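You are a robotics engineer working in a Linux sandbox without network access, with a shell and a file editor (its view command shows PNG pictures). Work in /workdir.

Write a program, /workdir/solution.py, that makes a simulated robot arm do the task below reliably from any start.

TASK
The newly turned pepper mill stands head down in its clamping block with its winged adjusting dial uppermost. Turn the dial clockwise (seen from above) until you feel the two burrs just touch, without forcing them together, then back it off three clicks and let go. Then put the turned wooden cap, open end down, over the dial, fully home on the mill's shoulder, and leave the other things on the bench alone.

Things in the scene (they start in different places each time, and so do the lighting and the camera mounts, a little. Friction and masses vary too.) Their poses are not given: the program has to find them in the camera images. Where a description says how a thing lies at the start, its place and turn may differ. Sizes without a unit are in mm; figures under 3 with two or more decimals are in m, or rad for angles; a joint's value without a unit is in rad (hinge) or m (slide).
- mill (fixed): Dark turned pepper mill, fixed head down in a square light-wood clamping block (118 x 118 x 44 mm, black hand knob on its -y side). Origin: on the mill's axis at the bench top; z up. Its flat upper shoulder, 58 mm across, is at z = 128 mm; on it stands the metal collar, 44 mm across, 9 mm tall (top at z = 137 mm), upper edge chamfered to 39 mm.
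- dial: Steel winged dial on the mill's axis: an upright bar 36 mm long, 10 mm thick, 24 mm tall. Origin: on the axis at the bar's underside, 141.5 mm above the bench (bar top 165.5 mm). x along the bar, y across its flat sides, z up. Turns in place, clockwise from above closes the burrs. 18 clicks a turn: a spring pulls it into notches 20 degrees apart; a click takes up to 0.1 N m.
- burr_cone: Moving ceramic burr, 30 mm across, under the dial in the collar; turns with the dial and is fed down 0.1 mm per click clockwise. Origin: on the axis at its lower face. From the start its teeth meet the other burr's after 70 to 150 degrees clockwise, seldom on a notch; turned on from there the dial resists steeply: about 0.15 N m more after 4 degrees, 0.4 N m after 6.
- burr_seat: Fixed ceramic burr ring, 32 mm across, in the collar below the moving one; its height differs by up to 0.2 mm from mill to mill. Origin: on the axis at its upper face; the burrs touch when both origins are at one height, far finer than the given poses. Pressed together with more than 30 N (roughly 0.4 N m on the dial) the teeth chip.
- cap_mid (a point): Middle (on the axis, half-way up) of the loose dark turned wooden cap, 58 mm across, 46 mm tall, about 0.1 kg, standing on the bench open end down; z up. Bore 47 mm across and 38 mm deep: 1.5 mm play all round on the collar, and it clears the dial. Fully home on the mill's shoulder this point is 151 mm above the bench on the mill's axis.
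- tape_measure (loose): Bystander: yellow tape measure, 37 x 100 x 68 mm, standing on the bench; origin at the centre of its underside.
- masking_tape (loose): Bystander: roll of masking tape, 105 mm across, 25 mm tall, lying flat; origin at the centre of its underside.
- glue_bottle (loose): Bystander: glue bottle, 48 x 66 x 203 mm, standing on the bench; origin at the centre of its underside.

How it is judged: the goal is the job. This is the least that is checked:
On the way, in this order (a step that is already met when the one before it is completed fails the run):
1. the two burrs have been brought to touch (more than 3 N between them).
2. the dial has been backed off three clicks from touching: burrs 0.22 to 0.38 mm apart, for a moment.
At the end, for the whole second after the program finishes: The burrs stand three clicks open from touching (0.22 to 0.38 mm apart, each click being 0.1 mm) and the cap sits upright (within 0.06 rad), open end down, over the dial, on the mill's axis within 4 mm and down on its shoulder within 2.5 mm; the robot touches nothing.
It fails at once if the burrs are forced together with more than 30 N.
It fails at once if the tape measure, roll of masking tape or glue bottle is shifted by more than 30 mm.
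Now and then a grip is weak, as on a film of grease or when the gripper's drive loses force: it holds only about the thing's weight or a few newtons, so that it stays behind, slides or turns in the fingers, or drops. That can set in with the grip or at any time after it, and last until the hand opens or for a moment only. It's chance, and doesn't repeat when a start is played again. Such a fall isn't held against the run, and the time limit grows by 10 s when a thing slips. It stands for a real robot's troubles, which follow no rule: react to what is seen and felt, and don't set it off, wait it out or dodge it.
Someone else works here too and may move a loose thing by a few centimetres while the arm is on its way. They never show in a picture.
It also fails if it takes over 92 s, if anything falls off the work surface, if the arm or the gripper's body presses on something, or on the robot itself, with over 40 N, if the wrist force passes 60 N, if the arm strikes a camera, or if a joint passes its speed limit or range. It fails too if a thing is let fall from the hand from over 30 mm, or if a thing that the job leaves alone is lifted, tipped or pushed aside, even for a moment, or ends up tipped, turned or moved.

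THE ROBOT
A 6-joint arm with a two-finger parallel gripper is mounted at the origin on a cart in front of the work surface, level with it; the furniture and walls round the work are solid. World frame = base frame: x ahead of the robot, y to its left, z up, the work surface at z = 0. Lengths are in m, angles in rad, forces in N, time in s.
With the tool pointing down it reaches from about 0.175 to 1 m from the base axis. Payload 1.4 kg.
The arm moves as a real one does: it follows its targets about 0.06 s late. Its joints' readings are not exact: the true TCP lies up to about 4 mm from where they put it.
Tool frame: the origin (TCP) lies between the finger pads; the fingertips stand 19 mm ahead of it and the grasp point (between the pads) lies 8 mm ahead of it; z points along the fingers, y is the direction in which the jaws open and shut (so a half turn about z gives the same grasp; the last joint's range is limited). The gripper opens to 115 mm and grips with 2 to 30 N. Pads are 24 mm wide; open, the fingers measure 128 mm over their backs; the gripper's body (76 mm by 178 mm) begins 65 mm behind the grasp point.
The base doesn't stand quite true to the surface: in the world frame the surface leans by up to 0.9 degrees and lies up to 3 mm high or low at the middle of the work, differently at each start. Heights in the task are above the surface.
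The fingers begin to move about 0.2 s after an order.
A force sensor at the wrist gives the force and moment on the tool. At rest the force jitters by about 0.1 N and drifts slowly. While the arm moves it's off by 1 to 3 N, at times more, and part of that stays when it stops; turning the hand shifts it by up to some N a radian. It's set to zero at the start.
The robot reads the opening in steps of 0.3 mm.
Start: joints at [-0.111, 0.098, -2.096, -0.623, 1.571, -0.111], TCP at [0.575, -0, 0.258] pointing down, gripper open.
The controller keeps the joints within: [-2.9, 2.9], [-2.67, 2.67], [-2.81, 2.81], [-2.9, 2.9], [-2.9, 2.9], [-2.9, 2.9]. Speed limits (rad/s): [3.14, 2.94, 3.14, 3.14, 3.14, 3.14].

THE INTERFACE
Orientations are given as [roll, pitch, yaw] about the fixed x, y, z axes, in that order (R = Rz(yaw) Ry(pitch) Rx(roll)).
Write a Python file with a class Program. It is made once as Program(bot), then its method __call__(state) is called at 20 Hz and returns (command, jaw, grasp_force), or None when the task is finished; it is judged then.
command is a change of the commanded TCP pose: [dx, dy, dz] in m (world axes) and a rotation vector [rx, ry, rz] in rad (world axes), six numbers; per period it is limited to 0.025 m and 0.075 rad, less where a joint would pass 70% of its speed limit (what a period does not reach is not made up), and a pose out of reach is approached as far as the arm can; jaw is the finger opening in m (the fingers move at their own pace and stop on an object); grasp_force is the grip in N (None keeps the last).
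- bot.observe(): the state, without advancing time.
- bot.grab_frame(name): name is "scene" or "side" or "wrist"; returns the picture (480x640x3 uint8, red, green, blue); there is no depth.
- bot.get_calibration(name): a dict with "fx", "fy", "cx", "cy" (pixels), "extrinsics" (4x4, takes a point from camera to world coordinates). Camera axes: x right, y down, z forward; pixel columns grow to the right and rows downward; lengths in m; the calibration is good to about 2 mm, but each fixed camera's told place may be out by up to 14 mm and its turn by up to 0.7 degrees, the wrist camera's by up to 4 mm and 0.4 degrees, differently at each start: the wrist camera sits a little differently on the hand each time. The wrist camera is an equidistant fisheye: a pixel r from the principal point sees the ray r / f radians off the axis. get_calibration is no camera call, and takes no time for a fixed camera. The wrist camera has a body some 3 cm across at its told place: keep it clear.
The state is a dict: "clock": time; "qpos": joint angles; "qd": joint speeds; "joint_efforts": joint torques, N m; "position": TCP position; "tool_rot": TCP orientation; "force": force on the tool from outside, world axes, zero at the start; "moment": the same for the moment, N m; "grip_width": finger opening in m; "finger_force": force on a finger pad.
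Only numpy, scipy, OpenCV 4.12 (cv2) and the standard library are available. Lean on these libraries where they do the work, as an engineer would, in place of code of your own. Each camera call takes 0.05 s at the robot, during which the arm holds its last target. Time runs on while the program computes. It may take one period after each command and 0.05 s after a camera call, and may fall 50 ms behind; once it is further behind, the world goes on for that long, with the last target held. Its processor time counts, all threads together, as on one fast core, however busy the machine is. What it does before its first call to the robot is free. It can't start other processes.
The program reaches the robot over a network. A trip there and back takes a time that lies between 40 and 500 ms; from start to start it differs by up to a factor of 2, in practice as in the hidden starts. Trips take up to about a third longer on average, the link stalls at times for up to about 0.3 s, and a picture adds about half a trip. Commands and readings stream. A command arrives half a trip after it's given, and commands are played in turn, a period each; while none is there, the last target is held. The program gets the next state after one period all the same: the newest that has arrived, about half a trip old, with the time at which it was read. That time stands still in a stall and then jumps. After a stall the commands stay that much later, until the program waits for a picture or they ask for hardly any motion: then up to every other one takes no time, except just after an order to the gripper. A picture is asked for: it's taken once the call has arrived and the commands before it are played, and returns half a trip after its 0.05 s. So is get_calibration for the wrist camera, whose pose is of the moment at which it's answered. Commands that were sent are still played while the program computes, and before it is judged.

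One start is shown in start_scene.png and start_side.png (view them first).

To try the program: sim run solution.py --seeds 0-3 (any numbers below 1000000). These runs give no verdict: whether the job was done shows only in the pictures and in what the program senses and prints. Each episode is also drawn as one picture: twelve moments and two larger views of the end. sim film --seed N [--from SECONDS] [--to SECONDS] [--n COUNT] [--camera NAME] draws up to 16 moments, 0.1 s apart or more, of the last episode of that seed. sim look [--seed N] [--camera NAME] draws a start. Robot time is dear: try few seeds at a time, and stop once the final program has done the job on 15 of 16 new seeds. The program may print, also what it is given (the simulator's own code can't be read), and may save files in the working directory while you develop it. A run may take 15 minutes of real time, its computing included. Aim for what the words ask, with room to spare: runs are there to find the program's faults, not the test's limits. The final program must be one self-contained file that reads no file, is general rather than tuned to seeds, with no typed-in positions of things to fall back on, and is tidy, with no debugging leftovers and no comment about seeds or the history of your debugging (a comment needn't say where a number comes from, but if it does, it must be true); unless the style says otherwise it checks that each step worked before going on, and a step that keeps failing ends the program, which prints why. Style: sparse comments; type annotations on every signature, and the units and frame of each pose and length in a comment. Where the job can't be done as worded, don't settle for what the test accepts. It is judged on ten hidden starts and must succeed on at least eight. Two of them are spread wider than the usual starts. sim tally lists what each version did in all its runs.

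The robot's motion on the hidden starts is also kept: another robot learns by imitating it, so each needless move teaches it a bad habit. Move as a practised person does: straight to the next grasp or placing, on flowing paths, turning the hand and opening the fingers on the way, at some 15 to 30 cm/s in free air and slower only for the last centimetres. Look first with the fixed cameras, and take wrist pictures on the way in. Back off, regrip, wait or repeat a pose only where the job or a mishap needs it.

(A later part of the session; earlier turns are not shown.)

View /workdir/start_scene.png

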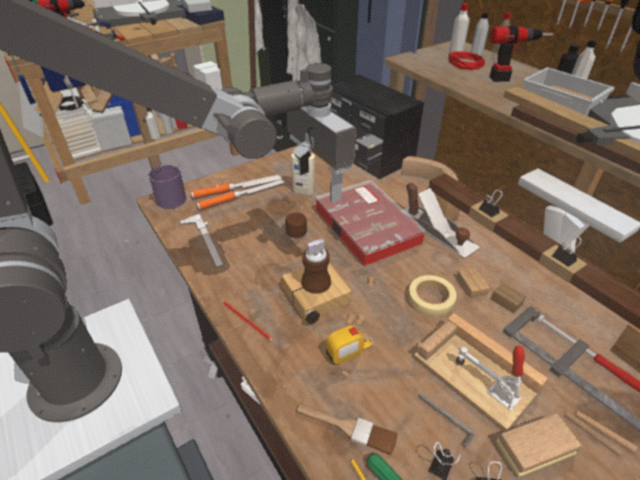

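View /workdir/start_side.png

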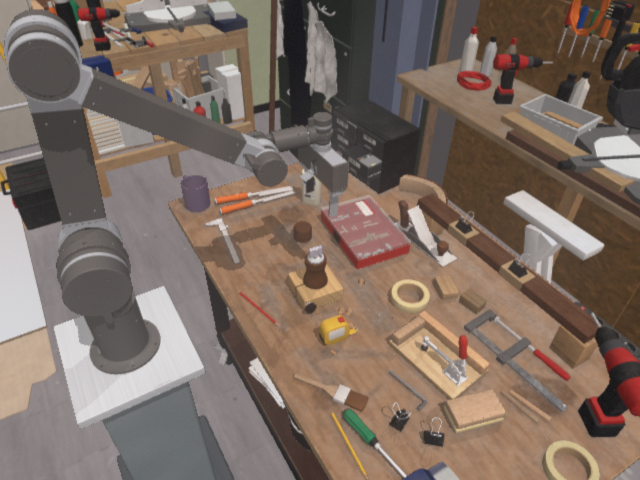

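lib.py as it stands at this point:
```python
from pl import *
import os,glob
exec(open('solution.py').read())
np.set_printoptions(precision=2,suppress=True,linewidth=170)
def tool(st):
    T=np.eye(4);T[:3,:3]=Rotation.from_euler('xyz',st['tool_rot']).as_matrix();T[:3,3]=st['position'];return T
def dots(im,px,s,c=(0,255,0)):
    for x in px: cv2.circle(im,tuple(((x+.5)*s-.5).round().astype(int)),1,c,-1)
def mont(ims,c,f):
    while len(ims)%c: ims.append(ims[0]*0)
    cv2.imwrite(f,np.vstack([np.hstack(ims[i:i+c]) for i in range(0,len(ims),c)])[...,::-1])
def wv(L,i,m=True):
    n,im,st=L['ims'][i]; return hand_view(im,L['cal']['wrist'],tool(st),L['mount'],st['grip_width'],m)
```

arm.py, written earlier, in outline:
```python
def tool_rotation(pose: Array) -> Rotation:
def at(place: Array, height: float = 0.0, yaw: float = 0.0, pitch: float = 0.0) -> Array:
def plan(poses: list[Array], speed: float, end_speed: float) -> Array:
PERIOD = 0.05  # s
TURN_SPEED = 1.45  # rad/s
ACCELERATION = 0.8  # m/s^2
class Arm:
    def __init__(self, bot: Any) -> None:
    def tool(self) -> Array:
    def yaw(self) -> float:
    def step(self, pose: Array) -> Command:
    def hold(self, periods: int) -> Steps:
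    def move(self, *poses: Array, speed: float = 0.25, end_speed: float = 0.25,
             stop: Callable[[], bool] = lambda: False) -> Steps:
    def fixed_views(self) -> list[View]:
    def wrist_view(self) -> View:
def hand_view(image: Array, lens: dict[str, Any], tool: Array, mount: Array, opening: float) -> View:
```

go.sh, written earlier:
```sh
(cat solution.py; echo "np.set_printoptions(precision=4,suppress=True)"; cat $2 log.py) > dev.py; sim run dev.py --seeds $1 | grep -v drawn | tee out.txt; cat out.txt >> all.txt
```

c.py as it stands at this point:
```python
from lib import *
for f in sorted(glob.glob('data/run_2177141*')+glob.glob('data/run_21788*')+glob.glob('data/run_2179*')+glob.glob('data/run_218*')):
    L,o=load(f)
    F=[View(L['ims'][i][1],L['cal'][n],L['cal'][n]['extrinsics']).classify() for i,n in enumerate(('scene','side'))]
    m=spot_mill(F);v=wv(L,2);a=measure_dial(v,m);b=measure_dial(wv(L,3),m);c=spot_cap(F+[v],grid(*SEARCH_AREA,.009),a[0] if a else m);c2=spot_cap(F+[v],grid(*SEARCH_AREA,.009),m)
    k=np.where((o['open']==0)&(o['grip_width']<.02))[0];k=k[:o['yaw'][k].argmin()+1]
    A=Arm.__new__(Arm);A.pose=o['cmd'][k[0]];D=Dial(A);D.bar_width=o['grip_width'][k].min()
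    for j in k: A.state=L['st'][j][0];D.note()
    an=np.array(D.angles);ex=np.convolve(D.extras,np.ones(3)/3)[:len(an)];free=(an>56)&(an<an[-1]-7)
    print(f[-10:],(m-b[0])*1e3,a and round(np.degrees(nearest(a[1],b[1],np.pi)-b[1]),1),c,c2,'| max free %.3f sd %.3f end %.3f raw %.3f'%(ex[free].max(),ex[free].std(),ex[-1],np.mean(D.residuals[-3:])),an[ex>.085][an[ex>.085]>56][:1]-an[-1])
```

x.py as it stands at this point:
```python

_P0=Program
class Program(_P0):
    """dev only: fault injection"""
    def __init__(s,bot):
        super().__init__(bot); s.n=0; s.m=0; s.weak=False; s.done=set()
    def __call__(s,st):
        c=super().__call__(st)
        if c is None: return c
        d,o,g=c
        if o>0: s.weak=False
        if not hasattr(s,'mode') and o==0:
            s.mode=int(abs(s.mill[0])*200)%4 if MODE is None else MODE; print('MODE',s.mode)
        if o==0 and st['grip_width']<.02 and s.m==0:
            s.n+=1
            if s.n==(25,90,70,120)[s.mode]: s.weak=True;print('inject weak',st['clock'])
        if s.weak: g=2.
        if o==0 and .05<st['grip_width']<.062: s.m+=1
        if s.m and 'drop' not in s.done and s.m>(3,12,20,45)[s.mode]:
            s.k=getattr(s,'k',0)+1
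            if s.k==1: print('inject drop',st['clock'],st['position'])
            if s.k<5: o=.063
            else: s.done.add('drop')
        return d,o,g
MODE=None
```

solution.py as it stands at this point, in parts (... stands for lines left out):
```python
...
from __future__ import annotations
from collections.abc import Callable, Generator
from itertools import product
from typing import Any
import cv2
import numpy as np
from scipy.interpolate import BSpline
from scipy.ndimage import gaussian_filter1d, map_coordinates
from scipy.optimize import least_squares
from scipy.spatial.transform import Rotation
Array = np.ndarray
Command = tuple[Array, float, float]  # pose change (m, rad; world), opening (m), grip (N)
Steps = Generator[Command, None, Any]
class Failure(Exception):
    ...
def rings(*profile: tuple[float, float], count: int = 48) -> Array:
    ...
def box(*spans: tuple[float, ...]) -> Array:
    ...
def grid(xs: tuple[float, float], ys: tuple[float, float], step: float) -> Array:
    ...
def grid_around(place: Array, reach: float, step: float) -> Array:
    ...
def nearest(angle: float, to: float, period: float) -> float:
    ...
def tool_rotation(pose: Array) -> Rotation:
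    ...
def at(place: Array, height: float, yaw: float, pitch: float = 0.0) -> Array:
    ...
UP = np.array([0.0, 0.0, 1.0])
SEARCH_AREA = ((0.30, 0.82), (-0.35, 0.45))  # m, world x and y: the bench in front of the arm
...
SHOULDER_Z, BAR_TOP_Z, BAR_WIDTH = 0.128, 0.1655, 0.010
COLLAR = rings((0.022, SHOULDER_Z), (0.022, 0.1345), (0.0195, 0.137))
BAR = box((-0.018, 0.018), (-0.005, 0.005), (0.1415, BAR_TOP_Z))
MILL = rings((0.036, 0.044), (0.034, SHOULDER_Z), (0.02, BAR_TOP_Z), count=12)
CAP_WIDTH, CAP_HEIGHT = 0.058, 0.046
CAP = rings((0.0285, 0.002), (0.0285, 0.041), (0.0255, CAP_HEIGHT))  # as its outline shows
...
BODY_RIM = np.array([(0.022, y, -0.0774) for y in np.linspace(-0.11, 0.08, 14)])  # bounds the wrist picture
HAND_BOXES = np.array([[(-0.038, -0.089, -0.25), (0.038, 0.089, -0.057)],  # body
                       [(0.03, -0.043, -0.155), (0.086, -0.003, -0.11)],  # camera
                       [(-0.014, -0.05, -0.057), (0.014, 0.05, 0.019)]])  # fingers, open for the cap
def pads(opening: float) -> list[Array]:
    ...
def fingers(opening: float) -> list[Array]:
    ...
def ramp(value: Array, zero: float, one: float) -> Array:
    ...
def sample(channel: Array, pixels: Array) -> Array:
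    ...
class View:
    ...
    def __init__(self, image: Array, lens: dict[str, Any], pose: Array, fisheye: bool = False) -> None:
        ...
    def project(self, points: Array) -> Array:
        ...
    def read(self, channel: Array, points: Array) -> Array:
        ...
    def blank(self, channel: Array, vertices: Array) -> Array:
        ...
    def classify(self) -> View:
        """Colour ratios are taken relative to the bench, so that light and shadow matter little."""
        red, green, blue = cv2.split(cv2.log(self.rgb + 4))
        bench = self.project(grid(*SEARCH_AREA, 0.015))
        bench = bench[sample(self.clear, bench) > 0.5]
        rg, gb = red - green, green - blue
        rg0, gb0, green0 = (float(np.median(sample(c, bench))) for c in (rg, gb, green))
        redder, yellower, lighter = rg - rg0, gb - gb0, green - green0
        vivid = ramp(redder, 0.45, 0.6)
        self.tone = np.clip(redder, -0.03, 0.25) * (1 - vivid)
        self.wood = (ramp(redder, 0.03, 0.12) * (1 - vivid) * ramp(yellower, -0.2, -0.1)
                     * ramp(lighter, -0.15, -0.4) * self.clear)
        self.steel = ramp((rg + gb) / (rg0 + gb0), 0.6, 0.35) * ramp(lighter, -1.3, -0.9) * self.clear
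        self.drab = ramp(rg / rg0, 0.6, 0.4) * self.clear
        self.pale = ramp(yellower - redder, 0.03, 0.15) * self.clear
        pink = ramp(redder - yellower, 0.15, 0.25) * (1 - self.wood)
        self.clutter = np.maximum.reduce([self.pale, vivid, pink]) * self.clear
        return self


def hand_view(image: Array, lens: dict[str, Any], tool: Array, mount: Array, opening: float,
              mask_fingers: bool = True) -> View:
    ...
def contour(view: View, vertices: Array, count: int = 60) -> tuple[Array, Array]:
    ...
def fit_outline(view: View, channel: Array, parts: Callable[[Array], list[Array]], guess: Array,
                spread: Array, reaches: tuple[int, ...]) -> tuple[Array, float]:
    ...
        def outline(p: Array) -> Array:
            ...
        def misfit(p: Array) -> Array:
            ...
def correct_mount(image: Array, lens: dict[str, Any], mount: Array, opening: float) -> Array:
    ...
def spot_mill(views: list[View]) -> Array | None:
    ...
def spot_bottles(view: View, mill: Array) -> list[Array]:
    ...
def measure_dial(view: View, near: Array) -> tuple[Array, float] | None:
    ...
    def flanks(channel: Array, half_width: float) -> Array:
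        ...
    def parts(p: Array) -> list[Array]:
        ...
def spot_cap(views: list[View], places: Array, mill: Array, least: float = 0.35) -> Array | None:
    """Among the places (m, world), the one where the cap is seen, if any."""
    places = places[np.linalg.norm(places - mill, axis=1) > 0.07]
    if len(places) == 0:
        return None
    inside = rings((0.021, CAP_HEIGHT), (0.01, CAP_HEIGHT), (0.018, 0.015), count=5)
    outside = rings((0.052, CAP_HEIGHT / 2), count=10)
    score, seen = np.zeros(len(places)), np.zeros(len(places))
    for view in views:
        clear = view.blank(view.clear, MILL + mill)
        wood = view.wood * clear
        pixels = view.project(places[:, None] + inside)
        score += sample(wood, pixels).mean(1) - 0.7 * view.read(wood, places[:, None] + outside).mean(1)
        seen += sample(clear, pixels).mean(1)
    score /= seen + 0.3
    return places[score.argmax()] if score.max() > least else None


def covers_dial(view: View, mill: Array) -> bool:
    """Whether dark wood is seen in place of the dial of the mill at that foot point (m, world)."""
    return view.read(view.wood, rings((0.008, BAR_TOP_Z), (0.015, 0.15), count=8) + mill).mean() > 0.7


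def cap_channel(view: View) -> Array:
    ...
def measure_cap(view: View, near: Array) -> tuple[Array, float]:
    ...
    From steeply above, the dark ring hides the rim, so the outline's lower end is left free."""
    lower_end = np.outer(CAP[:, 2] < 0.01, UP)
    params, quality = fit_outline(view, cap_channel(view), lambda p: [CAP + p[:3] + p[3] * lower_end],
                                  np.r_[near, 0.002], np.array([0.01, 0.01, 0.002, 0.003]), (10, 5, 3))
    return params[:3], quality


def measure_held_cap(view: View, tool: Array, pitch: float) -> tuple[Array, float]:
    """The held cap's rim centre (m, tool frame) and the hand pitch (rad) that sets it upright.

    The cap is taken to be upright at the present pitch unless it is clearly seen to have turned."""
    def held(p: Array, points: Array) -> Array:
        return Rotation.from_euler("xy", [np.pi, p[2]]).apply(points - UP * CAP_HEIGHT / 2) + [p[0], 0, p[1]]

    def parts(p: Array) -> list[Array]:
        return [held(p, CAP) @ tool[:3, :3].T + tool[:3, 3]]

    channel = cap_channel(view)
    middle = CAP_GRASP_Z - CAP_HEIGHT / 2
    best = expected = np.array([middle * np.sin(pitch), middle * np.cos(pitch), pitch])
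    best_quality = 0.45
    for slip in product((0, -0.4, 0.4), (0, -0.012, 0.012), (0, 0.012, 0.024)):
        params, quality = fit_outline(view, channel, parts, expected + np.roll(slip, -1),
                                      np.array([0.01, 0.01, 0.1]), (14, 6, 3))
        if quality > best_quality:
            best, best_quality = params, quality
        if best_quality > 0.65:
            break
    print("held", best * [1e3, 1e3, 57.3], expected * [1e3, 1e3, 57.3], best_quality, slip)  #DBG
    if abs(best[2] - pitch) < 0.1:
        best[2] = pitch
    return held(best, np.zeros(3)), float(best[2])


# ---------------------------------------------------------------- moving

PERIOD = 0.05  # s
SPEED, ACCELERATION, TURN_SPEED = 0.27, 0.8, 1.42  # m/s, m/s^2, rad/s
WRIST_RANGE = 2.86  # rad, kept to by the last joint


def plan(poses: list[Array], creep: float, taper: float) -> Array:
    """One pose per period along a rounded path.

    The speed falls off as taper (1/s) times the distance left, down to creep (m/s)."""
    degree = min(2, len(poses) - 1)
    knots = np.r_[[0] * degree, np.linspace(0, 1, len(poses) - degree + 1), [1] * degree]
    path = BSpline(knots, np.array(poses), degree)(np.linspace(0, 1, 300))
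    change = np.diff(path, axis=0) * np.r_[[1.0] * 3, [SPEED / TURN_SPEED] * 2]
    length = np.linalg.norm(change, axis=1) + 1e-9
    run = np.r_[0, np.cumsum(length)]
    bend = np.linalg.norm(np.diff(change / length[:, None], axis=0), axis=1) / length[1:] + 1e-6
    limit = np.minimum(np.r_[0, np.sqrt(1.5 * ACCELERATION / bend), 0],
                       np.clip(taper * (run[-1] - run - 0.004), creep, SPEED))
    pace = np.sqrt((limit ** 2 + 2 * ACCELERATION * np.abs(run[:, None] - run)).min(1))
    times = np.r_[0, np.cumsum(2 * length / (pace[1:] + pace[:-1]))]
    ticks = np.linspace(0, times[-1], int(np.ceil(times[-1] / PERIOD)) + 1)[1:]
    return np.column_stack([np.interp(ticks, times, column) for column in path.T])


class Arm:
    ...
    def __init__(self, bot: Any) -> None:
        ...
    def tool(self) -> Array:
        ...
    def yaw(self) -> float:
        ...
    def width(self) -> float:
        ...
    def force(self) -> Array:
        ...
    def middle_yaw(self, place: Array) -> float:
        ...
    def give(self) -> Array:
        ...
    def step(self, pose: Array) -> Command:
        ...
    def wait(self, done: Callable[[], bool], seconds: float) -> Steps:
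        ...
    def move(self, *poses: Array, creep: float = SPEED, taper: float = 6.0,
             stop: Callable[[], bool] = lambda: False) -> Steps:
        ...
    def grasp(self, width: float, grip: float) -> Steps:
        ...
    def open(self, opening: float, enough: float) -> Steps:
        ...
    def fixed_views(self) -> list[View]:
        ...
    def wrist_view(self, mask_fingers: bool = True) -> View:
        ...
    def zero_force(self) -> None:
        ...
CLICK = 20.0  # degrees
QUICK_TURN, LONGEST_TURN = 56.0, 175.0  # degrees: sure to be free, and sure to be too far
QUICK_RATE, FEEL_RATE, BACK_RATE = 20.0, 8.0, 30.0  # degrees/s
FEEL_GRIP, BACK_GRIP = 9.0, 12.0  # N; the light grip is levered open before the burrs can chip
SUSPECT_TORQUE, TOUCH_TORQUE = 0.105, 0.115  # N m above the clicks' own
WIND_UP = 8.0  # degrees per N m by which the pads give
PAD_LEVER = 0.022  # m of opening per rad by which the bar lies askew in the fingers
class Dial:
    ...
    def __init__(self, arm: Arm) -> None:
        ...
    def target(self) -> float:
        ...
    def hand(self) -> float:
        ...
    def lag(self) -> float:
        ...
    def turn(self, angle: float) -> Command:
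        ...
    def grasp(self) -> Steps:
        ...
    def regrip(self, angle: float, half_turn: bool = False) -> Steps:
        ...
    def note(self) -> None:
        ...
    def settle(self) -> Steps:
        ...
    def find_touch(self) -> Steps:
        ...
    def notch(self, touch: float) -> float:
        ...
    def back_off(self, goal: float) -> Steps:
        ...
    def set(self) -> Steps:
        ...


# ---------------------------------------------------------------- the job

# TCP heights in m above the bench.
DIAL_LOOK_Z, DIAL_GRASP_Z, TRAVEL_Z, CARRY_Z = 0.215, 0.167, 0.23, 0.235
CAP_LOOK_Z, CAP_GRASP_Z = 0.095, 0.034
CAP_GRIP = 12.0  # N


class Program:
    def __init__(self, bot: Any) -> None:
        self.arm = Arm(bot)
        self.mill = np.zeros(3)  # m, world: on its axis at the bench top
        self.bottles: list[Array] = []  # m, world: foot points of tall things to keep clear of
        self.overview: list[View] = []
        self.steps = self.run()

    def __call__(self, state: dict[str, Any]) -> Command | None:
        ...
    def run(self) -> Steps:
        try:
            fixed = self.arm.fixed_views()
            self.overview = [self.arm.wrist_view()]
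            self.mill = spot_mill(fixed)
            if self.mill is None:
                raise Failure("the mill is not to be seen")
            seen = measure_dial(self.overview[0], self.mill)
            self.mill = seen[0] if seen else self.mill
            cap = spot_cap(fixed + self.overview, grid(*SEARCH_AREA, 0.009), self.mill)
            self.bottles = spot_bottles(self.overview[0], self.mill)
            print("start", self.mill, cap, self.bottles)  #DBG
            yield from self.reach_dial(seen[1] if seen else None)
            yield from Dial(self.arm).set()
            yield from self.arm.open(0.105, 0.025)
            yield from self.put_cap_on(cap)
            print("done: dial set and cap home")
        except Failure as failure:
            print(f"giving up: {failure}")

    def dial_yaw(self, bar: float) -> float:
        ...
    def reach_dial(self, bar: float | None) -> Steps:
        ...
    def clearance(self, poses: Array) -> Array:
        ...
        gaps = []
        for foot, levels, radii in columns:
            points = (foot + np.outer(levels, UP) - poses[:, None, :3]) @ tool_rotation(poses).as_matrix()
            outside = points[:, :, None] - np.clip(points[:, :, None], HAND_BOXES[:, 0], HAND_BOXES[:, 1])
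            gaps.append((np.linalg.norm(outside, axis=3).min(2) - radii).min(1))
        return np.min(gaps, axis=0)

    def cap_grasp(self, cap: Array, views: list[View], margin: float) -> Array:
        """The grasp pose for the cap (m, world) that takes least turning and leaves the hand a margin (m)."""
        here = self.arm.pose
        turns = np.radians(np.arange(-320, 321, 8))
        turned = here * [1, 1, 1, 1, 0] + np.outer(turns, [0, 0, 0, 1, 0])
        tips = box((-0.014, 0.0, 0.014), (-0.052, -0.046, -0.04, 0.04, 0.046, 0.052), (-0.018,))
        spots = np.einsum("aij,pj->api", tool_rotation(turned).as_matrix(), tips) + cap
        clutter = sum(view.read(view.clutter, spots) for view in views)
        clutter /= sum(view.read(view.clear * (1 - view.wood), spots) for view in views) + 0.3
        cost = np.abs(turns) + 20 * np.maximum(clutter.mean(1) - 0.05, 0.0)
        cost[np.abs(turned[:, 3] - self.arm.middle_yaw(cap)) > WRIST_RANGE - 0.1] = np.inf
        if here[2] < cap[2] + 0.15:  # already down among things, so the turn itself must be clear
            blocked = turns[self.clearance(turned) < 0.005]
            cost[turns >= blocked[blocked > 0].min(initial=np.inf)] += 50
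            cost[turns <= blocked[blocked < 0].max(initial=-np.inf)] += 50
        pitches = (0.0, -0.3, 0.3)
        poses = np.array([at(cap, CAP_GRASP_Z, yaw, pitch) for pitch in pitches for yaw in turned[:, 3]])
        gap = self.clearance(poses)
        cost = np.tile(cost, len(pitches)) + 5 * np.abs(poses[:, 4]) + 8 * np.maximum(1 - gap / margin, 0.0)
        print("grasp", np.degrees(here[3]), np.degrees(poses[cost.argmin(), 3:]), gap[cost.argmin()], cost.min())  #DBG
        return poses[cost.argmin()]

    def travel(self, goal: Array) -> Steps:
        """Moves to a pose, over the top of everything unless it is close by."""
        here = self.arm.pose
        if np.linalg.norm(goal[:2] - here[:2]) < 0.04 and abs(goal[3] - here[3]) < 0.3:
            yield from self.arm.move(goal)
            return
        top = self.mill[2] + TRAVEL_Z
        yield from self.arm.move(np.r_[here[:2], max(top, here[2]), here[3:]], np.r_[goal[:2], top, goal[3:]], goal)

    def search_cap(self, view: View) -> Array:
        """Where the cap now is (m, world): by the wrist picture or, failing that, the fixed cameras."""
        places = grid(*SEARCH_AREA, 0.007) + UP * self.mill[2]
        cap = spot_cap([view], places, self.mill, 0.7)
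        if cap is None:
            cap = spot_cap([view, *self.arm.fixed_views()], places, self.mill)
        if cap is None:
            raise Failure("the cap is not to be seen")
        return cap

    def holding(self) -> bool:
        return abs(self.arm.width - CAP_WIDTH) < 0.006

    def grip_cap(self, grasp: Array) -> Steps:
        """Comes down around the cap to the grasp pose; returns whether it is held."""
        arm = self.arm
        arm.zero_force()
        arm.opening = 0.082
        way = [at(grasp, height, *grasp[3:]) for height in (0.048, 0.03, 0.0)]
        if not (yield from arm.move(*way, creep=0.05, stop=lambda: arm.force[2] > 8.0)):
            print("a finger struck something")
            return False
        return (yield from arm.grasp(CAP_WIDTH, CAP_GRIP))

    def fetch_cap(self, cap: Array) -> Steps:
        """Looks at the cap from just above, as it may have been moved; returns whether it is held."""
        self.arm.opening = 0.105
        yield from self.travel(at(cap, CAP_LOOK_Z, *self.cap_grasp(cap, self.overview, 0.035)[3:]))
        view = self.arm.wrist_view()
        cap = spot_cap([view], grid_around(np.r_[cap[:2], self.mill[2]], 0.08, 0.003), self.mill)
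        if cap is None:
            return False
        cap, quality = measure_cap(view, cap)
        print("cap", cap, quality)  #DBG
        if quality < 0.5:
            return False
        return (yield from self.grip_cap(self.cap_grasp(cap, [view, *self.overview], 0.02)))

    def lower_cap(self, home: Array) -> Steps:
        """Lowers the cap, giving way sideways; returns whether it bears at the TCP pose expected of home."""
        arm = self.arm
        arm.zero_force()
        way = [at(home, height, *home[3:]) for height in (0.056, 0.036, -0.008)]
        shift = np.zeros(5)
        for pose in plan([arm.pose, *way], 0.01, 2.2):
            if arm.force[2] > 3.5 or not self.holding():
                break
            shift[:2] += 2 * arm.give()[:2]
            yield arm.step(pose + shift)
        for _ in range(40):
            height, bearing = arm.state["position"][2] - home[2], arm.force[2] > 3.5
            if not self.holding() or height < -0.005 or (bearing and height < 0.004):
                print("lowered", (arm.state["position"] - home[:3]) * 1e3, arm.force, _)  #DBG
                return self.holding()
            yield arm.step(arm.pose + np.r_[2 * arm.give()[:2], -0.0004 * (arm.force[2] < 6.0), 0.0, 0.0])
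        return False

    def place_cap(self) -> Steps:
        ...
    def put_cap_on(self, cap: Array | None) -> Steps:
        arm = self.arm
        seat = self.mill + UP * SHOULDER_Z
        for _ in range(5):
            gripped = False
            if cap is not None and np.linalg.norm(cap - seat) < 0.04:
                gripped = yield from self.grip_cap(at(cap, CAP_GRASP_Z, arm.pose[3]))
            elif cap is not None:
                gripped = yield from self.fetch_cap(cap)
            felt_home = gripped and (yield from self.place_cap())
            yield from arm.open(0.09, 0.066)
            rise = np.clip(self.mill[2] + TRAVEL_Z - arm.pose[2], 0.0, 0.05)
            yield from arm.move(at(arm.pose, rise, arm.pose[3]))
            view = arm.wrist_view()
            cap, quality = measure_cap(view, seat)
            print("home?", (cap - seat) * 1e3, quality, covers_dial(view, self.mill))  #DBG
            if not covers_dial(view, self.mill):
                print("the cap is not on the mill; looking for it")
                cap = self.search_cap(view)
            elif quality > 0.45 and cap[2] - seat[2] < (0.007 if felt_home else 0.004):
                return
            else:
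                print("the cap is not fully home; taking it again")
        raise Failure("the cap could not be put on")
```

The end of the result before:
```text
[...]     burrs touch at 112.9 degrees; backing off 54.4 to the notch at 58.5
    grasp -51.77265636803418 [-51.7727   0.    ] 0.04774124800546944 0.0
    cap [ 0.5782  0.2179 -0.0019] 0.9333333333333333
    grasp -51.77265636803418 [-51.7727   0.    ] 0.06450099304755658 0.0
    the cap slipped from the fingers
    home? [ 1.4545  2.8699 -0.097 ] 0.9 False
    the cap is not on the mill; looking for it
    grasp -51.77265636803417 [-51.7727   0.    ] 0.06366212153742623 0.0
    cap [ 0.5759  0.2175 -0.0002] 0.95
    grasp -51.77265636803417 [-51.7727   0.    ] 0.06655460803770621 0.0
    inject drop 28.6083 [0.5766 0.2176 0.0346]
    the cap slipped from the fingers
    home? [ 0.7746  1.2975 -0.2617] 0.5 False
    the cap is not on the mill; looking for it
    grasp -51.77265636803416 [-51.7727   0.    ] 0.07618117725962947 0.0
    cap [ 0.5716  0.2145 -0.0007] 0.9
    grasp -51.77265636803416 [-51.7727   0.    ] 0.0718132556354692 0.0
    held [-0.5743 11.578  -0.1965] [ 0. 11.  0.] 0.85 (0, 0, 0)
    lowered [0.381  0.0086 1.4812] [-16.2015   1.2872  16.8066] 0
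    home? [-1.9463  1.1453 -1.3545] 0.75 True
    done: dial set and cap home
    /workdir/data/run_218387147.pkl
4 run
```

```bash
cd /workdir; cat > c.py <<'E'
from lib import *
ims=[]
for f,I in (('218387314',(5,6,7,10,11,12)),('218387061',(5,6,7))):
    L,o=load(f'data/run_{f}.pkl');print([x[0] for x in L['ims']])
    ims+=[L['ims'][i][1] for i in I]
mont(ims,3,'m1.png')
L,o=load('data/run_218387147.pkl')
k=np.where((o['open']==0)&(o['grip_width']>.04))[0]
for j in range(k[0],k[0]+32):print(o['clock'][j],o['grip_width'][j],o['finger_force'][j],o['open'][j],o['position'][j]*1e3,o['force'][j])
E
python c.py
```

View /workdir/m1.png

```text
['scene', 'side', 'wrist', 'wrist', 'wrist', 'wrist', 'scene', 'side', 'wrist', 'wrist', 'wrist', 'wrist', 'wrist', 'scene', 'side', 'wrist', 'wrist', 'scene', 'side']
['scene', 'side', 'wrist', 'wrist', 'wrist', 'wrist', 'scene', 'side']
23.2583 0.08189199999999999 0.0 0.0 [578.21 217.29  39.43] [-0.37 -0.08 -0.02]
23.3083 0.08189199999999999 0.0 0.0 [578.77 217.6   38.43] [0.08 0.07 0.36]
23.3667 0.08189199999999999 0.0 0.0 [579.3  217.86  36.82] [0.37 0.09 0.24]
23.4083 0.08189199999999999 0.0 0.0 [579.44 217.94  35.22] [-0.06 -0.08  0.03]
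23.4583 0.08189199999999999 0.0 0.0 [579.14 217.88  33.33] [-0.2   0.08 -0.45]
23.5167 0.08189199999999999 0.0 0.0 [578.78 217.77  32.28] [-0.21 -0.2  -0.59]
23.5667 0.08189199999999999 0.0 0.0 [578.85 217.79  32.36] [-0.   -0.13  0.24]
23.625 0.08154499999999999 0.0 0.0 [578.9  217.81  32.46] [-0.1  -0.12  0.15]
23.675 0.07668699999999999 0.0 0.0 [578.95 217.82  32.61] [ 0.02 -0.08 -0.04]
23.725 0.06974699999999999 0.0 0.0 [579.02 217.84  32.8 ] [ 0.03 -0.06  0.02]
23.7667 0.063501 0.0 0.0 [579.06 217.82  32.9 ] [ 0.12 -0.14  0.06]
23.8167 0.058642999999999994 12.00648885785489 0.0 [579.1  217.87  32.99] [ 0.03 -0.01 -1.03]
23.875 0.058642999999999994 11.998502570490857 0.0 [579.06 217.89  32.97] [ 0.11 -0.04 -0.96]
23.9083 0.058642999999999994 11.995926905380173 0.0 [579.06 217.87  32.99] [-0.13 -0.1  -1.13]
23.975 0.058642999999999994 11.995899018387162 0.0 [579.05 217.87  32.96] [-0.06 -0.12 -1.18]
24.0167 0.058642999999999994 11.99618883144451 0.0 [579.07 217.88  33.09] [-0.15 -0.04 -1.4 ]
24.0667 0.058642999999999994 11.99709769573943 0.0 [579.01 217.86  33.77] [ 0.03 -0.18 -1.61]
24.125 0.058642999999999994 11.9958642227844 0.0 [578.45 217.72  36.08] [ 0.18  0.08 -1.65]
24.1667 0.058642999999999994 11.996680121099939 0.0 [577.97 217.59  39.44] [ 0.06 -0.31 -2.28]
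24.2083 0.058642999999999994 12.003813523126269 0.0 [577.6  217.5   44.59] [ 0.14  0.28 -1.82]
24.2583 0.05690799999999999 11.496907604664557 0.0 [577.33 217.44  53.03] [ 0.41  0.14 -1.71]
24.3083 0.05621399999999999 7.458267927722773 0.0 [577.23 217.13  63.36] [ 0.61  0.36 -1.3 ]
24.3417 0.047539 0.0 0.0 [577.09 216.7   70.77] [ 0.79  0.08 -1.18]
24.425 0.021167 0.0 0.0 [575.68 214.15  91.76] [ 0.33  0.4  -0.69]
24.4667 0.009368999999999999 0.0 0.0 [574.66 212.09 103.22] [0.59 0.37 0.63]
24.525 0.002776 0.0 0.0 [572.89 208.49 119.25] [0.55 0.38 0.06]
24.575 0.0010409999999999998 0.0 0.0 [571.64 205.4  131.96] [ 0.3  -0.83  1.55]
24.625 0.000347 0.0 0.0 [572.43 204.53 139.51] [ 0.32 -0.19  2.26]
24.6667 0.000347 0.0 0.09 [572.61 204.45 139.88] [ 0.31 -0.    1.17]
24.7 0.000347 0.0 0.09 [572.23 204.34 137.73] [0.14 0.   0.76]
24.775 0.000347 0.0 0.09 [570.34 203.91 130.49] [ 0.46  0.01 -0.37]
24.825 0.000347 0.0 0.09 [569.44 203.63 127.04] [-0.22 -0.26 -0.53]
```

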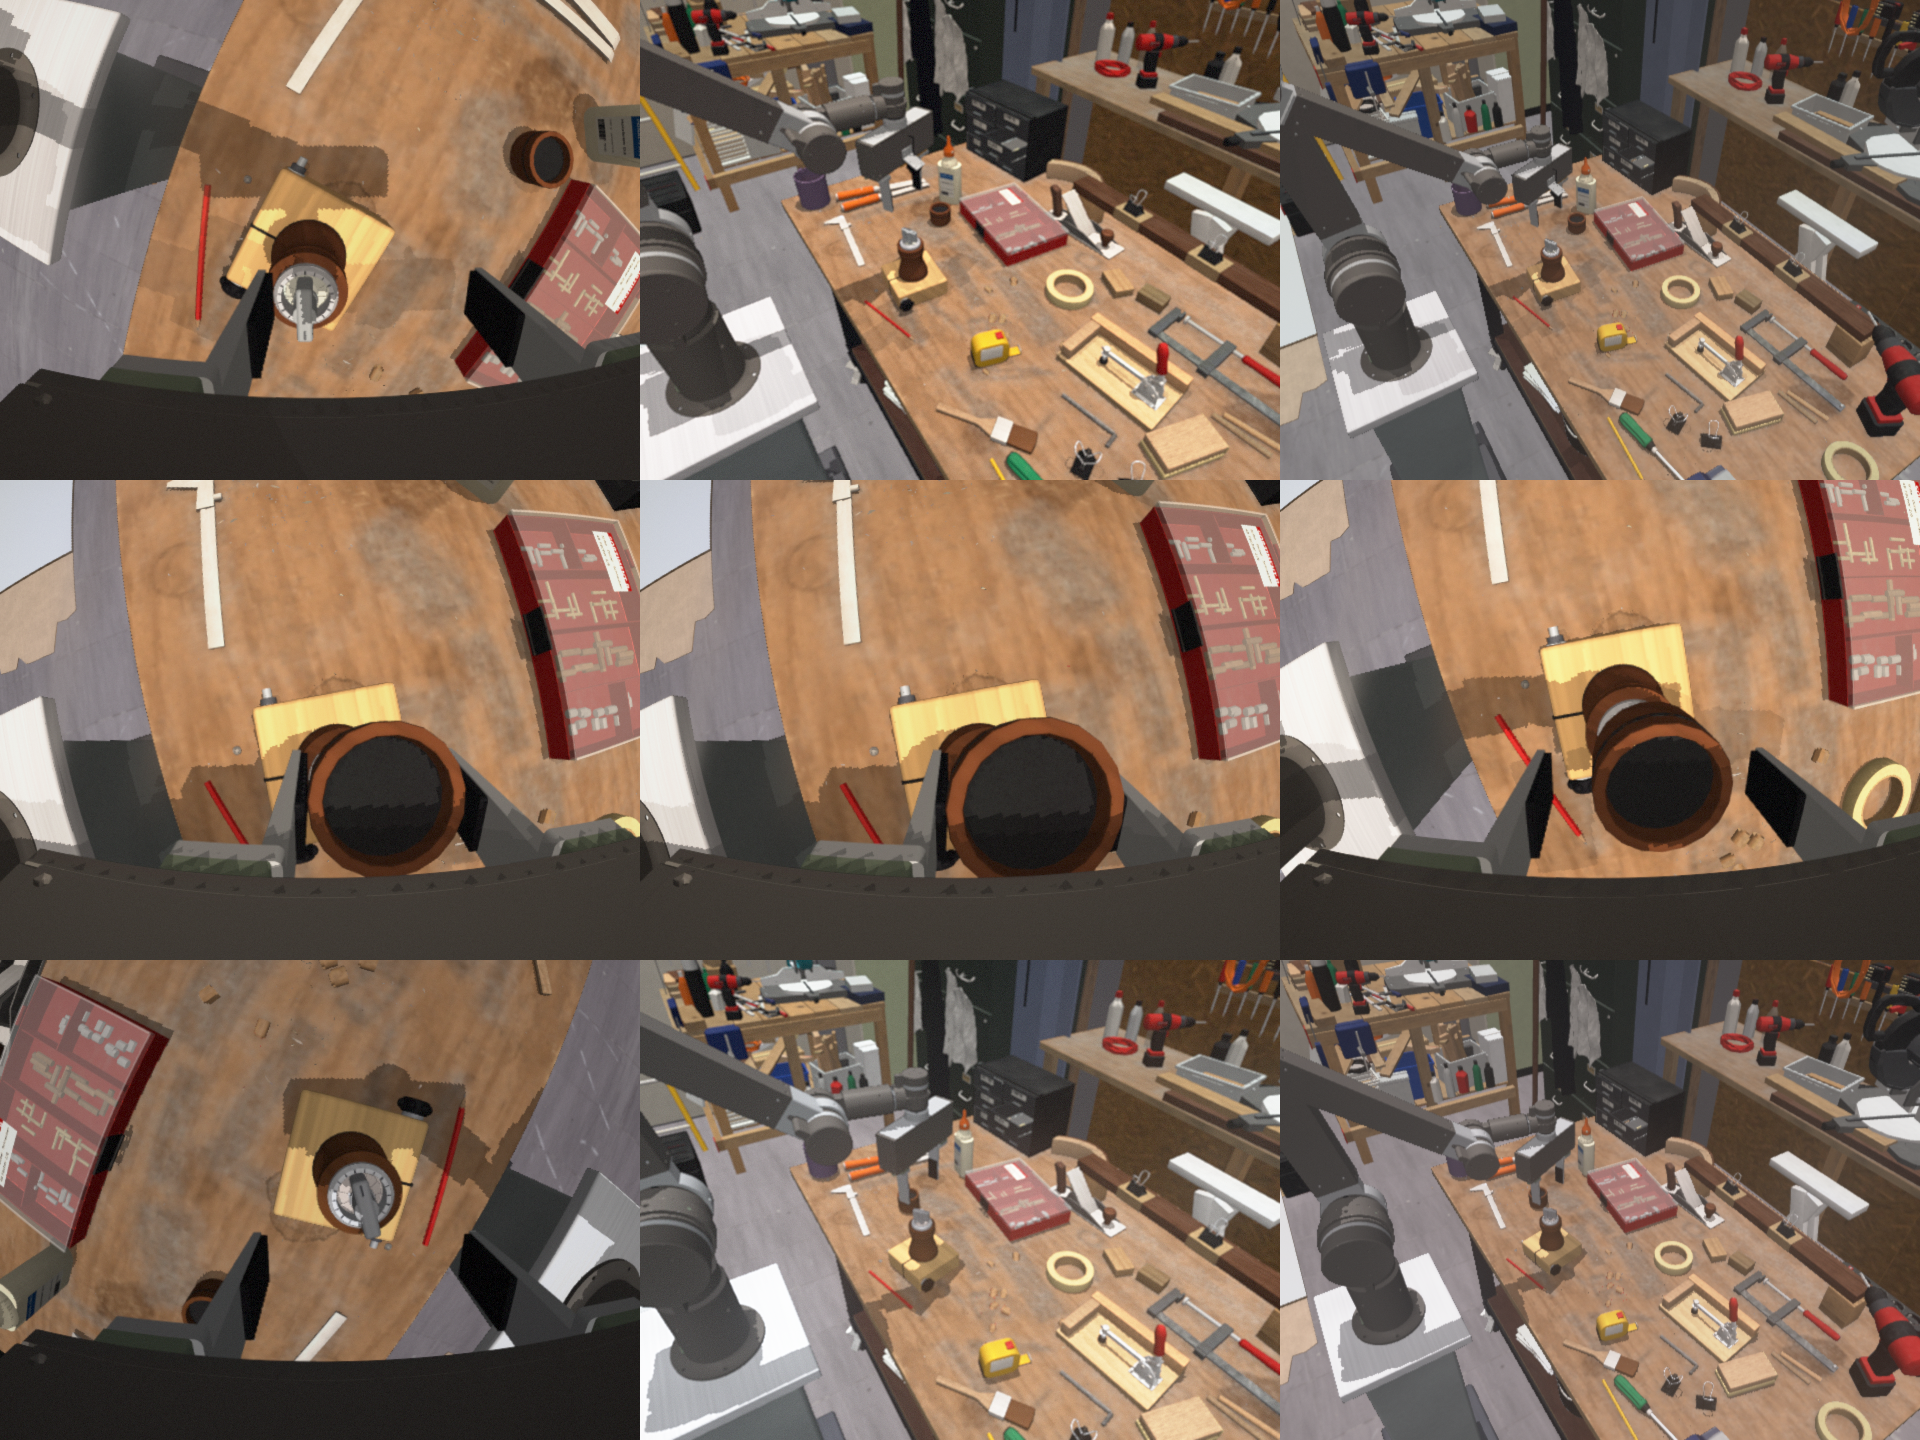

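```bash
cd /workdir; python - <<'E'
s=open('solution.py').read()
def rep(a,b):
    global s
    assert s.count(a)==1,a
    s=s.replace(a,b)
def between(a,b,new):
    global s
    i=s.index(a);j=s.index(b,i) if b else len(s)
    s=s[:i]+new+s[j:]
rep('''        self.pale = ramp(''','''        self.black = self.drab * ramp(lighter, -0.6, -0.9)
        self.pale = ramp(''')
between('''    """Among the places (m, world), the one''',"def covers_dial",'''    """Among the places (m, world), the one where the cap is seen, if any: dark wood, black inside."""
    places = places[np.linalg.norm(places - mill, axis=1) > 0.07]
    if len(places) == 0:
        return None
    inside = rings((0.021, CAP_HEIGHT), (0.01, CAP_HEIGHT), (0.02, 0.015), count=5)
    outside = rings((0.052, CAP_HEIGHT / 2), count=10)
    score, seen = np.zeros(len(places)), np.zeros(len(places))
    for view in views:
        clear = view.blank(view.clear, MILL + mill)
        dark = np.maximum(view.wood, view.black) * clear
        pixels = view.project(places[:, None] + inside)
        fit = sample(dark, pixels).mean(1) - 0.7 * view.read(view.wood * clear, places[:, None] + outside).mean(1)
        score += fit * ramp(sample(view.wood * clear, pixels).mean(1), 0.03, 0.18)
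        seen += sample(clear, pixels).mean(1)
    score /= seen + 0.3
    return places[score.argmax()] if score.max() > least else None


''')
rep("def measure_held_cap(",'''def measure_loose_cap(view: View, near: Array) -> tuple[Array, Array] | None:
    """The cap's middle (m, world) and the direction from its open to its closed end, however it lies."""
    rim, quality = measure_cap(view, near)
    top = rings((0.006, CAP_HEIGHT), (0.013, CAP_HEIGHT), count=8) + rim
    open_up = view.read(view.black, top).mean() > 0.4
    best = (rim + UP * CAP_HEIGHT / 2, -UP if open_up else UP)

    def lying(p: Array, points: Array) -> Array:
        return Rotation.from_euler("yz", [np.pi / 2, p[3]]).apply(points - UP * CAP_HEIGHT / 2) + p[:3]

    channel = cap_channel(view)
    for azimuth in np.arange(6) * np.pi / 6 if quality < 0.8 else []:
        params, share = fit_outline(view, channel, lambda p: [lying(p, CAP)],
                                    np.r_[near + UP * CAP_WIDTH / 2, azimuth],
                                    np.array([0.01, 0.01, 0.002, 0.4]), (14, 7, 3))
        if share > quality + 0.05:
            quality = share
            ring_tone = []  # the dark ring runs round the open end
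            for end in (0.0, np.pi):
                bands = [lying(params + [0, 0, 0, end], rings((0.029, z))) for z in np.arange(0.002, 0.012, 0.0005)]
                ring_tone.append(min(view.read(view.tone, band[band[:, 2] > params[2] + 0.022]).mean()
                                     for band in bands))
            heading = params[3] + np.pi * np.argmin(ring_tone)
            best = (params[:3], np.array([np.cos(heading), np.sin(heading), 0.0]))
    print("cap", best, quality)  #DBG
    return best if quality > 0.5 else None


def measure_held_cap(''')
rep("np.r_[[1.0] * 3, [SPEED / TURN_SPEED] * 2]","[1, 1, 1, SPEED / YAW_SPEED, SPEED / PITCH_SPEED]")
rep("SPEED, ACCELERATION, TURN_SPEED = 0.27, 0.8, 1.42  # m/s, m/s^2, rad/s","SPEED, ACCELERATION = 0.27, 0.8  # m/s, m/s^2\nYAW_SPEED, PITCH_SPEED = 1.42, 0.75  # rad/s")
rep('''

def pads(''','''HAND_UNDERSIDE = np.vstack([box((-0.014, 0.0, 0.014), (-0.052, -0.046, -0.04, 0.04, 0.046, 0.052), (0.016,)),
                            box((-0.04, 0.04), np.linspace(-0.09, 0.09, 7), (-0.057, -0.08))])


def pads(''')
rep('''CAP_GRIP = 12.0  # N
''','''CAP_GRIP = 12.0  # N
LEAN_OUT, LEAN_IN = np.radians(30), np.radians(-60)  # hand pitches a quarter turn apart, camera down and up
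''')
rep('''        self.overview: list[View] = []
''','''        self.overview: list[View] = []
        self.cap_start = np.zeros(3)  # m, world: where the cap first stood, so clear bench
''')
between("    def cap_grasp(","    def travel(",'''    def crowding(self, poses: Array, views: list[View], margin: float) -> Array:
        """A cost per pose for clutter under the hand and for less than the margin (m) around it."""
        spots = np.einsum("aij,pj->api", tool_rotation(poses).as_matrix(), HAND_UNDERSIDE) + poses[:, None, :3]
        clutter = sum(view.read(view.clutter, spots) for view in views)
        clutter /= sum(view.read(view.clear * (1 - view.wood), spots) for view in views) + 0.3
        hits = (clutter * (spots[..., 2] < self.mill[2] + 0.06)).sum(1)
        return np.maximum(hits - 1.0, 0.0) + 8 * np.maximum(1 - self.clearance(poses) / margin, 0.0)

    def turning_cost(self, place: Array, yaws: Array, reserve: float) -> Array:
        """A cost for turning to each yaw (rad, world) at a place (m, world); reserve is of wrist range (rad)."""
        here = self.arm.pose
        turns = yaws - here[3]
        cost = np.where(np.abs(yaws - self.arm.middle_yaw(place)) < WRIST_RANGE - reserve, np.abs(turns), np.inf)
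        if here[2] < place[2] + 0.15:  # already down among things, so the turn itself must be clear
            sweep = np.radians(np.arange(-320, 321, 8))
            blocked = sweep[self.clearance(here + np.outer(sweep, [0, 0, 0, 1, 0])) < 0.005]
            cost += 50 * ((turns >= blocked[blocked > 0].min(initial=np.inf))
                          | (turns <= blocked[blocked < 0].max(initial=-np.inf)))
        return cost

    def cap_grasp(self, cap: Array, views: list[View], margin: float) -> Array:
        """The grasp pose for the cap (m, world) that takes least turning and leaves the hand a margin (m)."""
        yaws = self.arm.pose[3] + np.radians(np.arange(-320, 321, 8))
        poses = np.array([at(cap, CAP_GRASP_Z, yaw, pitch) for yaw, pitch in product(yaws, (0.0, -0.3, 0.3))])
        cost = self.turning_cost(cap, poses[:, 3], 0.1) + 5 * np.abs(poses[:, 4]) + self.crowding(poses, views, margin)
        print("grasp", np.degrees(self.arm.pose[3]), np.degrees(poses[cost.argmin(), 3:]), self.clearance(poses)[cost.argmin()], cost.min())  #DBG
        return poses[cost.argmin()]

''')
between("    def search_cap(","    def holding(",'''    def search_cap(self, view: View) -> Steps:
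        """Returns where the cap now is (m, world), rising for a wider look if the hand hides it."""
        arm = self.arm
        places = grid(*SEARCH_AREA, 0.007) + UP * self.mill[2]
        cap = spot_cap([view], places, self.mill, 0.65)
        if cap is None:
            arm.opening = 0.115
            vantage = at(self.cap_start, 0.3, arm.middle_yaw(self.cap_start)) - [0.06, 0, 0, 0, 0]
            yield from arm.move(np.r_[arm.pose[:2], vantage[2], arm.pose[3:]], vantage)
            view = arm.wrist_view()
            cap = spot_cap([view], places, self.mill, 0.6)
        if cap is None:
            cap = spot_cap([view, *arm.fixed_views()], places, self.mill)
        if cap is None:
            raise Failure("the cap is not to be seen")
        return cap

''')
between("    def fetch_cap(","    def lower_cap(",'''    def roll_cap(self, middle: Array, axis: Array, views: list[View]) -> Steps:
        """Turns a fallen cap a quarter turn toward upright, or first moves it to where there is room.

        middle is in m and axis points to the closed end, world; returns its new place (m, world)."""
        arm = self.arm

        def holding_pose(point: Array, yaw: float, pitch: float) -> Array:
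            pose = at(point, 0.0, yaw, pitch)
            pose[:3] -= tool_rotation(pose).apply(UP * 0.01)
            return pose

        radial = arm.middle_yaw(middle)
        headings = np.arange(24) * np.pi / 12 if axis[2] else [np.arctan2(axis[1], axis[0])]
        options = [(nearest(heading + reverse, radial, 2 * np.pi), start, end) for heading in headings
                   for reverse, start, end in ((0, LEAN_OUT, LEAN_IN), (np.pi, LEAN_IN, LEAN_OUT), (0, 0, 0), (np.pi, 0, 0))]
        options = [(yaw, start, end) for yaw, start, end in options if start != LEAN_IN or abs(yaw - radial) < 0.6]
        grasps = np.array([holding_pose(middle, yaw, start) for yaw, start, _ in options])
        cost = (0.2 * np.minimum(self.turning_cost(middle, grasps[:, 3], 0.4), 1e3)
                + self.crowding(grasps, views, 0.025) + 3.0 * (grasps[:, 4] == 0))
        grasp, end = grasps[cost.argmin()], options[cost.argmin()][2]

        on_side = bool(axis[2]) == bool(end)
        spots = grid_around(np.r_[self.cap_start[:2], self.mill[2]], 0.1, 0.02)
        middles = spots + UP * (CAP_WIDTH if on_side else CAP_HEIGHT) / 2
        cost = 10 * np.linalg.norm(spots - self.cap_start, axis=1)
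        for pitch in (LEAN_OUT, LEAN_IN):
            cost += self.crowding(np.array([holding_pose(m, arm.middle_yaw(m), pitch) for m in middles]), views, 0.04)
        spot = spots[cost.argmin()]
        down = holding_pose(middles[cost.argmin()], arm.middle_yaw(spot), end)
        print("roll", grasp, down, cost.min())  #DBG

        if abs(grasp[3] - arm.pose[3]) > 0.3:
            yield from self.travel(at(middle, 0.085, *grasp[3:]))
        if (yield from self.grip_cap(grasp)):
            nearby = np.linalg.norm(down[:2] - grasp[:2]) < 0.05 and abs(down[3] - grasp[3]) < 0.3
            top = self.mill[2] + (0.08 if nearby else TRAVEL_Z + 0.02)
            yield from arm.move(np.r_[grasp[:2], top, grasp[3:]], np.r_[down[:2], top, down[3:]], down + [0, 0, 0.02, 0, 0],
                                stop=lambda: not self.holding())
        if not self.holding():
            return None
        arm.zero_force()
        yield from arm.move(down - [0, 0, 0.003, 0, 0], creep=0.015, taper=2.5, stop=lambda: arm.force[2] > 4.0)
        yield from arm.open(0.105, 0.07)
        yield from arm.move(at(arm.pose, 0.04, *arm.pose[3:]), at(spot, CAP_LOOK_Z, arm.pose[3]))
        return spot

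    def fetch_cap(self, cap: Array) -> Steps:
        """Looks at the cap from just above, rights it if it has fallen over and returns whether it is held."""
        for _ in range(4):
            self.arm.opening = 0.105
            yield from self.travel(at(cap, CAP_LOOK_Z, *self.cap_grasp(cap, self.overview, 0.035)[3:]))
            view = self.arm.wrist_view()
            near = spot_cap([view], grid_around(np.r_[cap[:2], self.mill[2]], 0.08, 0.003), self.mill)
            seen = None if near is None else measure_loose_cap(view, near)
            if seen is None:
                return False
            (middle, axis), views = seen, [view, *self.overview]
            if axis[2] > 0:
                return (yield from self.grip_cap(self.cap_grasp(middle - UP * CAP_HEIGHT / 2, views, 0.02)))
            print("the cap has fallen over; righting it")
            cap = yield from self.roll_cap(middle, axis, views)
            if cap is None:
                return False
        raise Failure("the cap could not be stood up")

''')
rep("cap = self.search_cap(view)","cap = yield from self.search_cap(view)")
rep('''            self.bottles = spot''','''            self.cap_start = self.mill if cap is None else cap
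            self.bottles = spot''')
rep('''        if not (yield from arm.move(*way, creep=0.05, stop=lambda: arm.force[2] > 8.0)):''','''        if not (yield from arm.move(*way, creep=0.05, stop=lambda: arm.force[2] > 8.0)):''')
open('solution.py','w').write(s)
E
cat > c.py <<'E'
from lib import *
import builtins
for f,I in (('218387314',(5,8,15)),('218387061',(5,))):
    L,o=load(f'data/run_{f}.pkl');mill=measure_dial(wv(L,3),L['ims'][3][2]['position']*[1,1,0])[0]
    for i in I:
        v=wv(L,i);c=spot_cap([v],grid(*SEARCH_AREA,.007)+UP*mill[2],mill,.6);print(f,i,c)
        if c is not None: measure_loose_cap(v,c)
    F=[View(L['ims'][6+i][1],L['cal'][n],L['cal'][n]['extrinsics']).classify() for i,n in enumerate(('scene','side'))];print('fixed',spot_cap(F,grid(*SEARCH_AREA,.007),mill))
for f in sorted(glob.glob('data/run_2177141*')+glob.glob('data/run_21788*')+glob.glob('data/run_2179*')+glob.glob('data/run_218*')):
    L,o=load(f)
    F=[View(L['ims'][i][1],L['cal'][n],L['cal'][n]['extrinsics']).classify() for i,n in enumerate(('scene','side'))]
    m=spot_mill(F);v=wv(L,2);print(spot_cap(F+[v],grid(*SEARCH_AREA,.009),m),end=' ')
    mill=measure_dial(wv(L,3),m)[0];v=wv(L,4)
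    c=spot_cap([v],grid_around(np.r_[L['ims'][4][2]['position'][:2],mill[2]],.08,.003),mill)
    measure_loose_cap(v,c) if c is not None else print(None)
E
python c.py
sed -i 's/^MODE=None/MODE=1/' x.py; sed -i 's/if s.n==(25,90,70,120)\[s.mode\]/if s.n==-1/' x.py; bash go.sh 36-37 x.py
```

```text
218387314 5 [0.62 0.2  0.  ]
cap (array([0.63, 0.19, 0.03]), array([-0., -0., -1.])) 0.8833333333333333
218387314 8 [0.62 0.19 0.  ]
cap (array([0.63, 0.19, 0.03]), array([-0., -0., -1.])) 0.9333333333333333
218387314 15 None
fixed [0.62 0.19 0.  ]
218387061 5 None
fixed [0.66 0.   0.  ]
[0.64 0.25 0.  ] cap (array([0.65, 0.25, 0.03]), array([0., 0., 1.])) 0.9666666666666667
[0.62 0.15 0.  ] cap (array([0.61, 0.15, 0.03]), array([0., 0., 1.])) 0.9333333333333333
[0.47 0.22 0.  ] cap (array([0.48, 0.22, 0.03]), array([0., 0., 1.])) 0.9333333333333333
[0.51 0.11 0.  ] cap (array([0.52, 0.11, 0.02]), array([0., 0., 1.])) 0.9833333333333333
[0.55 0.26 0.  ] cap (array([0.56, 0.26, 0.02]), array([0., 0., 1.])) 0.9166666666666666
[0.53 0.24 0.  ] cap (array([0.51, 0.27, 0.02]), array([0., 0., 1.])) 0.9333333333333333
[0.59 0.29 0.  ] cap (array([0.6 , 0.29, 0.02]), array([0., 0., 1.])) 0.9
[0.63 0.3  0.  ] cap (array([0.66, 0.32, 0.03]), array([0., 0., 1.])) 0.9259259259259259
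[0.51 0.25 0.  ] cap (array([0.49, 0.25, 0.03]), array([0., 0., 1.])) 0.9333333333333333
[0.49 0.11 0.  ] cap (array([0.49, 0.11, 0.02]), array([0., 0., 1.])) 0.9
[0.44 0.15 0.  ] cap (array([0.45, 0.16, 0.02]), array([0., 0., 1.])) 0.8333333333333334
[0.48 0.32 0.  ] cap (array([0.45, 0.33, 0.02]), array([0., 0., 1.])) 0.85
[0.59 0.29 0.  ] cap (array([0.6 , 0.29, 0.02]), array([0., 0., 1.])) 0.8666666666666667
[0.63 0.3  0.  ] cap (array([0.66, 0.32, 0.02]), array([0., 0., 1.])) 0.9166666666666666
[0.47 0.24 0.  ] cap (array([0.47, 0.25, 0.02]), array([0., 0., 1.])) 0.9666666666666667
[0.54 0.11 0.  ] cap (array([0.55, 0.14, 0.02]), array([0., 0., 1.])) 0.9166666666666666
[0.45 0.24 0.  ] cap (array([0.45, 0.24, 0.02]), array([0., 0., 1.])) 0.9333333333333333
[0.46 0.16 0.  ] cap (array([0.49, 0.17, 0.02]), array([0., 0., 1.])) 0.7962962962962963
[0.6  0.28 0.  ] cap (array([0.6 , 0.29, 0.02]), array([0., 0., 1.])) 0.8666666666666667
[0.48 0.29 0.  ] None
[0.48 0.29 0.  ] cap (array([0.49, 0.27, 0.03]), array([0., 0., 1.])) 0.8666666666666667
[0.46 0.11 0.  ] cap (array([0.46, 0.12, 0.02]), array([0., 0., 1.])) 0.9666666666666667
[0.57 0.24 0.  ] cap (array([0.58, 0.22, 0.02]), array([0., 0., 1.])) 0.9333333333333333
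[0.51 0.23 0.  ] cap (array([0.51, 0.23, 0.03]), array([0., 0., 1.])) 0.8833333333333333
seed 36: ran (31.42 s, 0.28 s of it while the program computed)
  peaks (forces smoothed over 0.04 s; joint_speed as a share of its limit): {'wrist_N': 31.81, 'joint_speed': 0.45}
  printed:
    start [0.4406 0.0129 0.    ] [0.507 0.226 0.   ] [array([0.708, 0.258, 0.   ])]
    first [0.4406 0.0129 0.    ] None
    closer (array([0.4465, 0.0062, 0.004 ]), -0.48230270042725915)
    MODE 1
    stop at 96.7 lag 0.0 extra 0.191 torque 0.193
    burrs touch at 91.4 degrees; backing off 53.4 to the notch at 38.0
    grasp 114.36609081775556 [114.3661   0.    ] 0.07045217359203498 0.0
    cap (array([0.5132, 0.2252, 0.0256]), array([0., 0., 1.])) 0.9166666666666666
    grasp 114.36609081775556 [114.3661   0.    ] 0.06479899097314062 0.0
    inject drop 20.15 [0.5116 0.2199 0.0929]
    the cap slipped from the fingers
    home? [-3.0153  3.4537  0.1035] 0.23809523809523808 False
    the cap is not on the mill; looking for it
    grasp 114.36609081775556 [114.3661   0.    ] 0.03825373564478117 0.0
    cap (array([0.5027, 0.1515, 0.0258]), array([0., 0., 1.])) 0.8833333333333333
    grasp 114.36609081775556 [114.3661   0.    ] 0.04155864259777822 0.0
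    held [ 0.9192 10.9274 -1.1071] [ 0. 11.  0.] 0.8666666666666667 (0, 0, 0)
    lowered [ 0.0747 -0.1186  0.7138] [-14.1541   1.4469  12.9451] 0
    home? [-0.7547  0.0853 -2.4814] 0.7166666666666667 True
    done: dial set and cap home
    /workdir/data/run_218585990.pkl
seed 37: stopped at 41.02 s: the arm or the gripper's body pressed on something with over 40 N (arm forearm on work_table_c0) (41.02 s, 0.44 s of it while the program computed)
  peaks (forces smoothed over 0.04 s; joint_speed as a share of its limit): {'wrist_N': 20.61, 'joint_speed': 0.67}
  printed:
    start [ 0.4406 -0.0353  0.    ] [0.462 0.109 0.   ] [array([0.724, 0.25 , 0.   ])]
    first [ 0.4406 -0.0353  0.    ] None
    closer (array([ 0.446 , -0.0217,  0.0003]), 0.15082777071660608)
    MODE 1
    stop at 115.5 lag 0.0 extra 0.146 torque 0.180
    burrs touch at 110.7 degrees; backing off 53.9 to the notch at 56.8
    grasp -48.1082053045716 [-64.1082   0.    ] 0.03963291797405577 0.2792526803190928
    cap (array([0.4568, 0.1229, 0.0201]), array([0., 0., 1.])) 0.9666666666666667
    grasp -64.1082053045716 [-64.1082   0.    ] 0.05240691721147116 0.0
    inject drop 20.5167 [0.4557 0.1216 0.0592]
    the cap slipped from the fingers
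    home? [-0.3528 -0.0352 -0.7017] 0.13333333333333333 False
    the cap is not on the mill; looking for it
    grasp 5.538441041545465 [5.5384 0.    ] 0.10057108415749624 0.0
    cap (array([0.5023, 0.1974, 0.024 ]), array([-0., -0., -1.])) 0.9333333333333333
    the cap has fallen over; righting it
    roll [0.5073 0.1974 0.0327 0.     0.5236] [ 0.4135  0.1473  0.0343  0.1961 -1.0472] 0.5656932352274733
    grasp 11.233497600054699 [11.2335  0.    ] 0.050136317173705786 0.0
    cap (array([0.4751, 0.1777, 0.0261]), array([0.9854, 0.1704, 0.    ])) 1.0
    the cap has fallen over; righting it
    roll [0.48   0.1786 0.0348 0.1712 0.5236] [ 0.4735  0.1475  0.0283  0.1754 -1.0472] 0.48171983165435994
2 run
```

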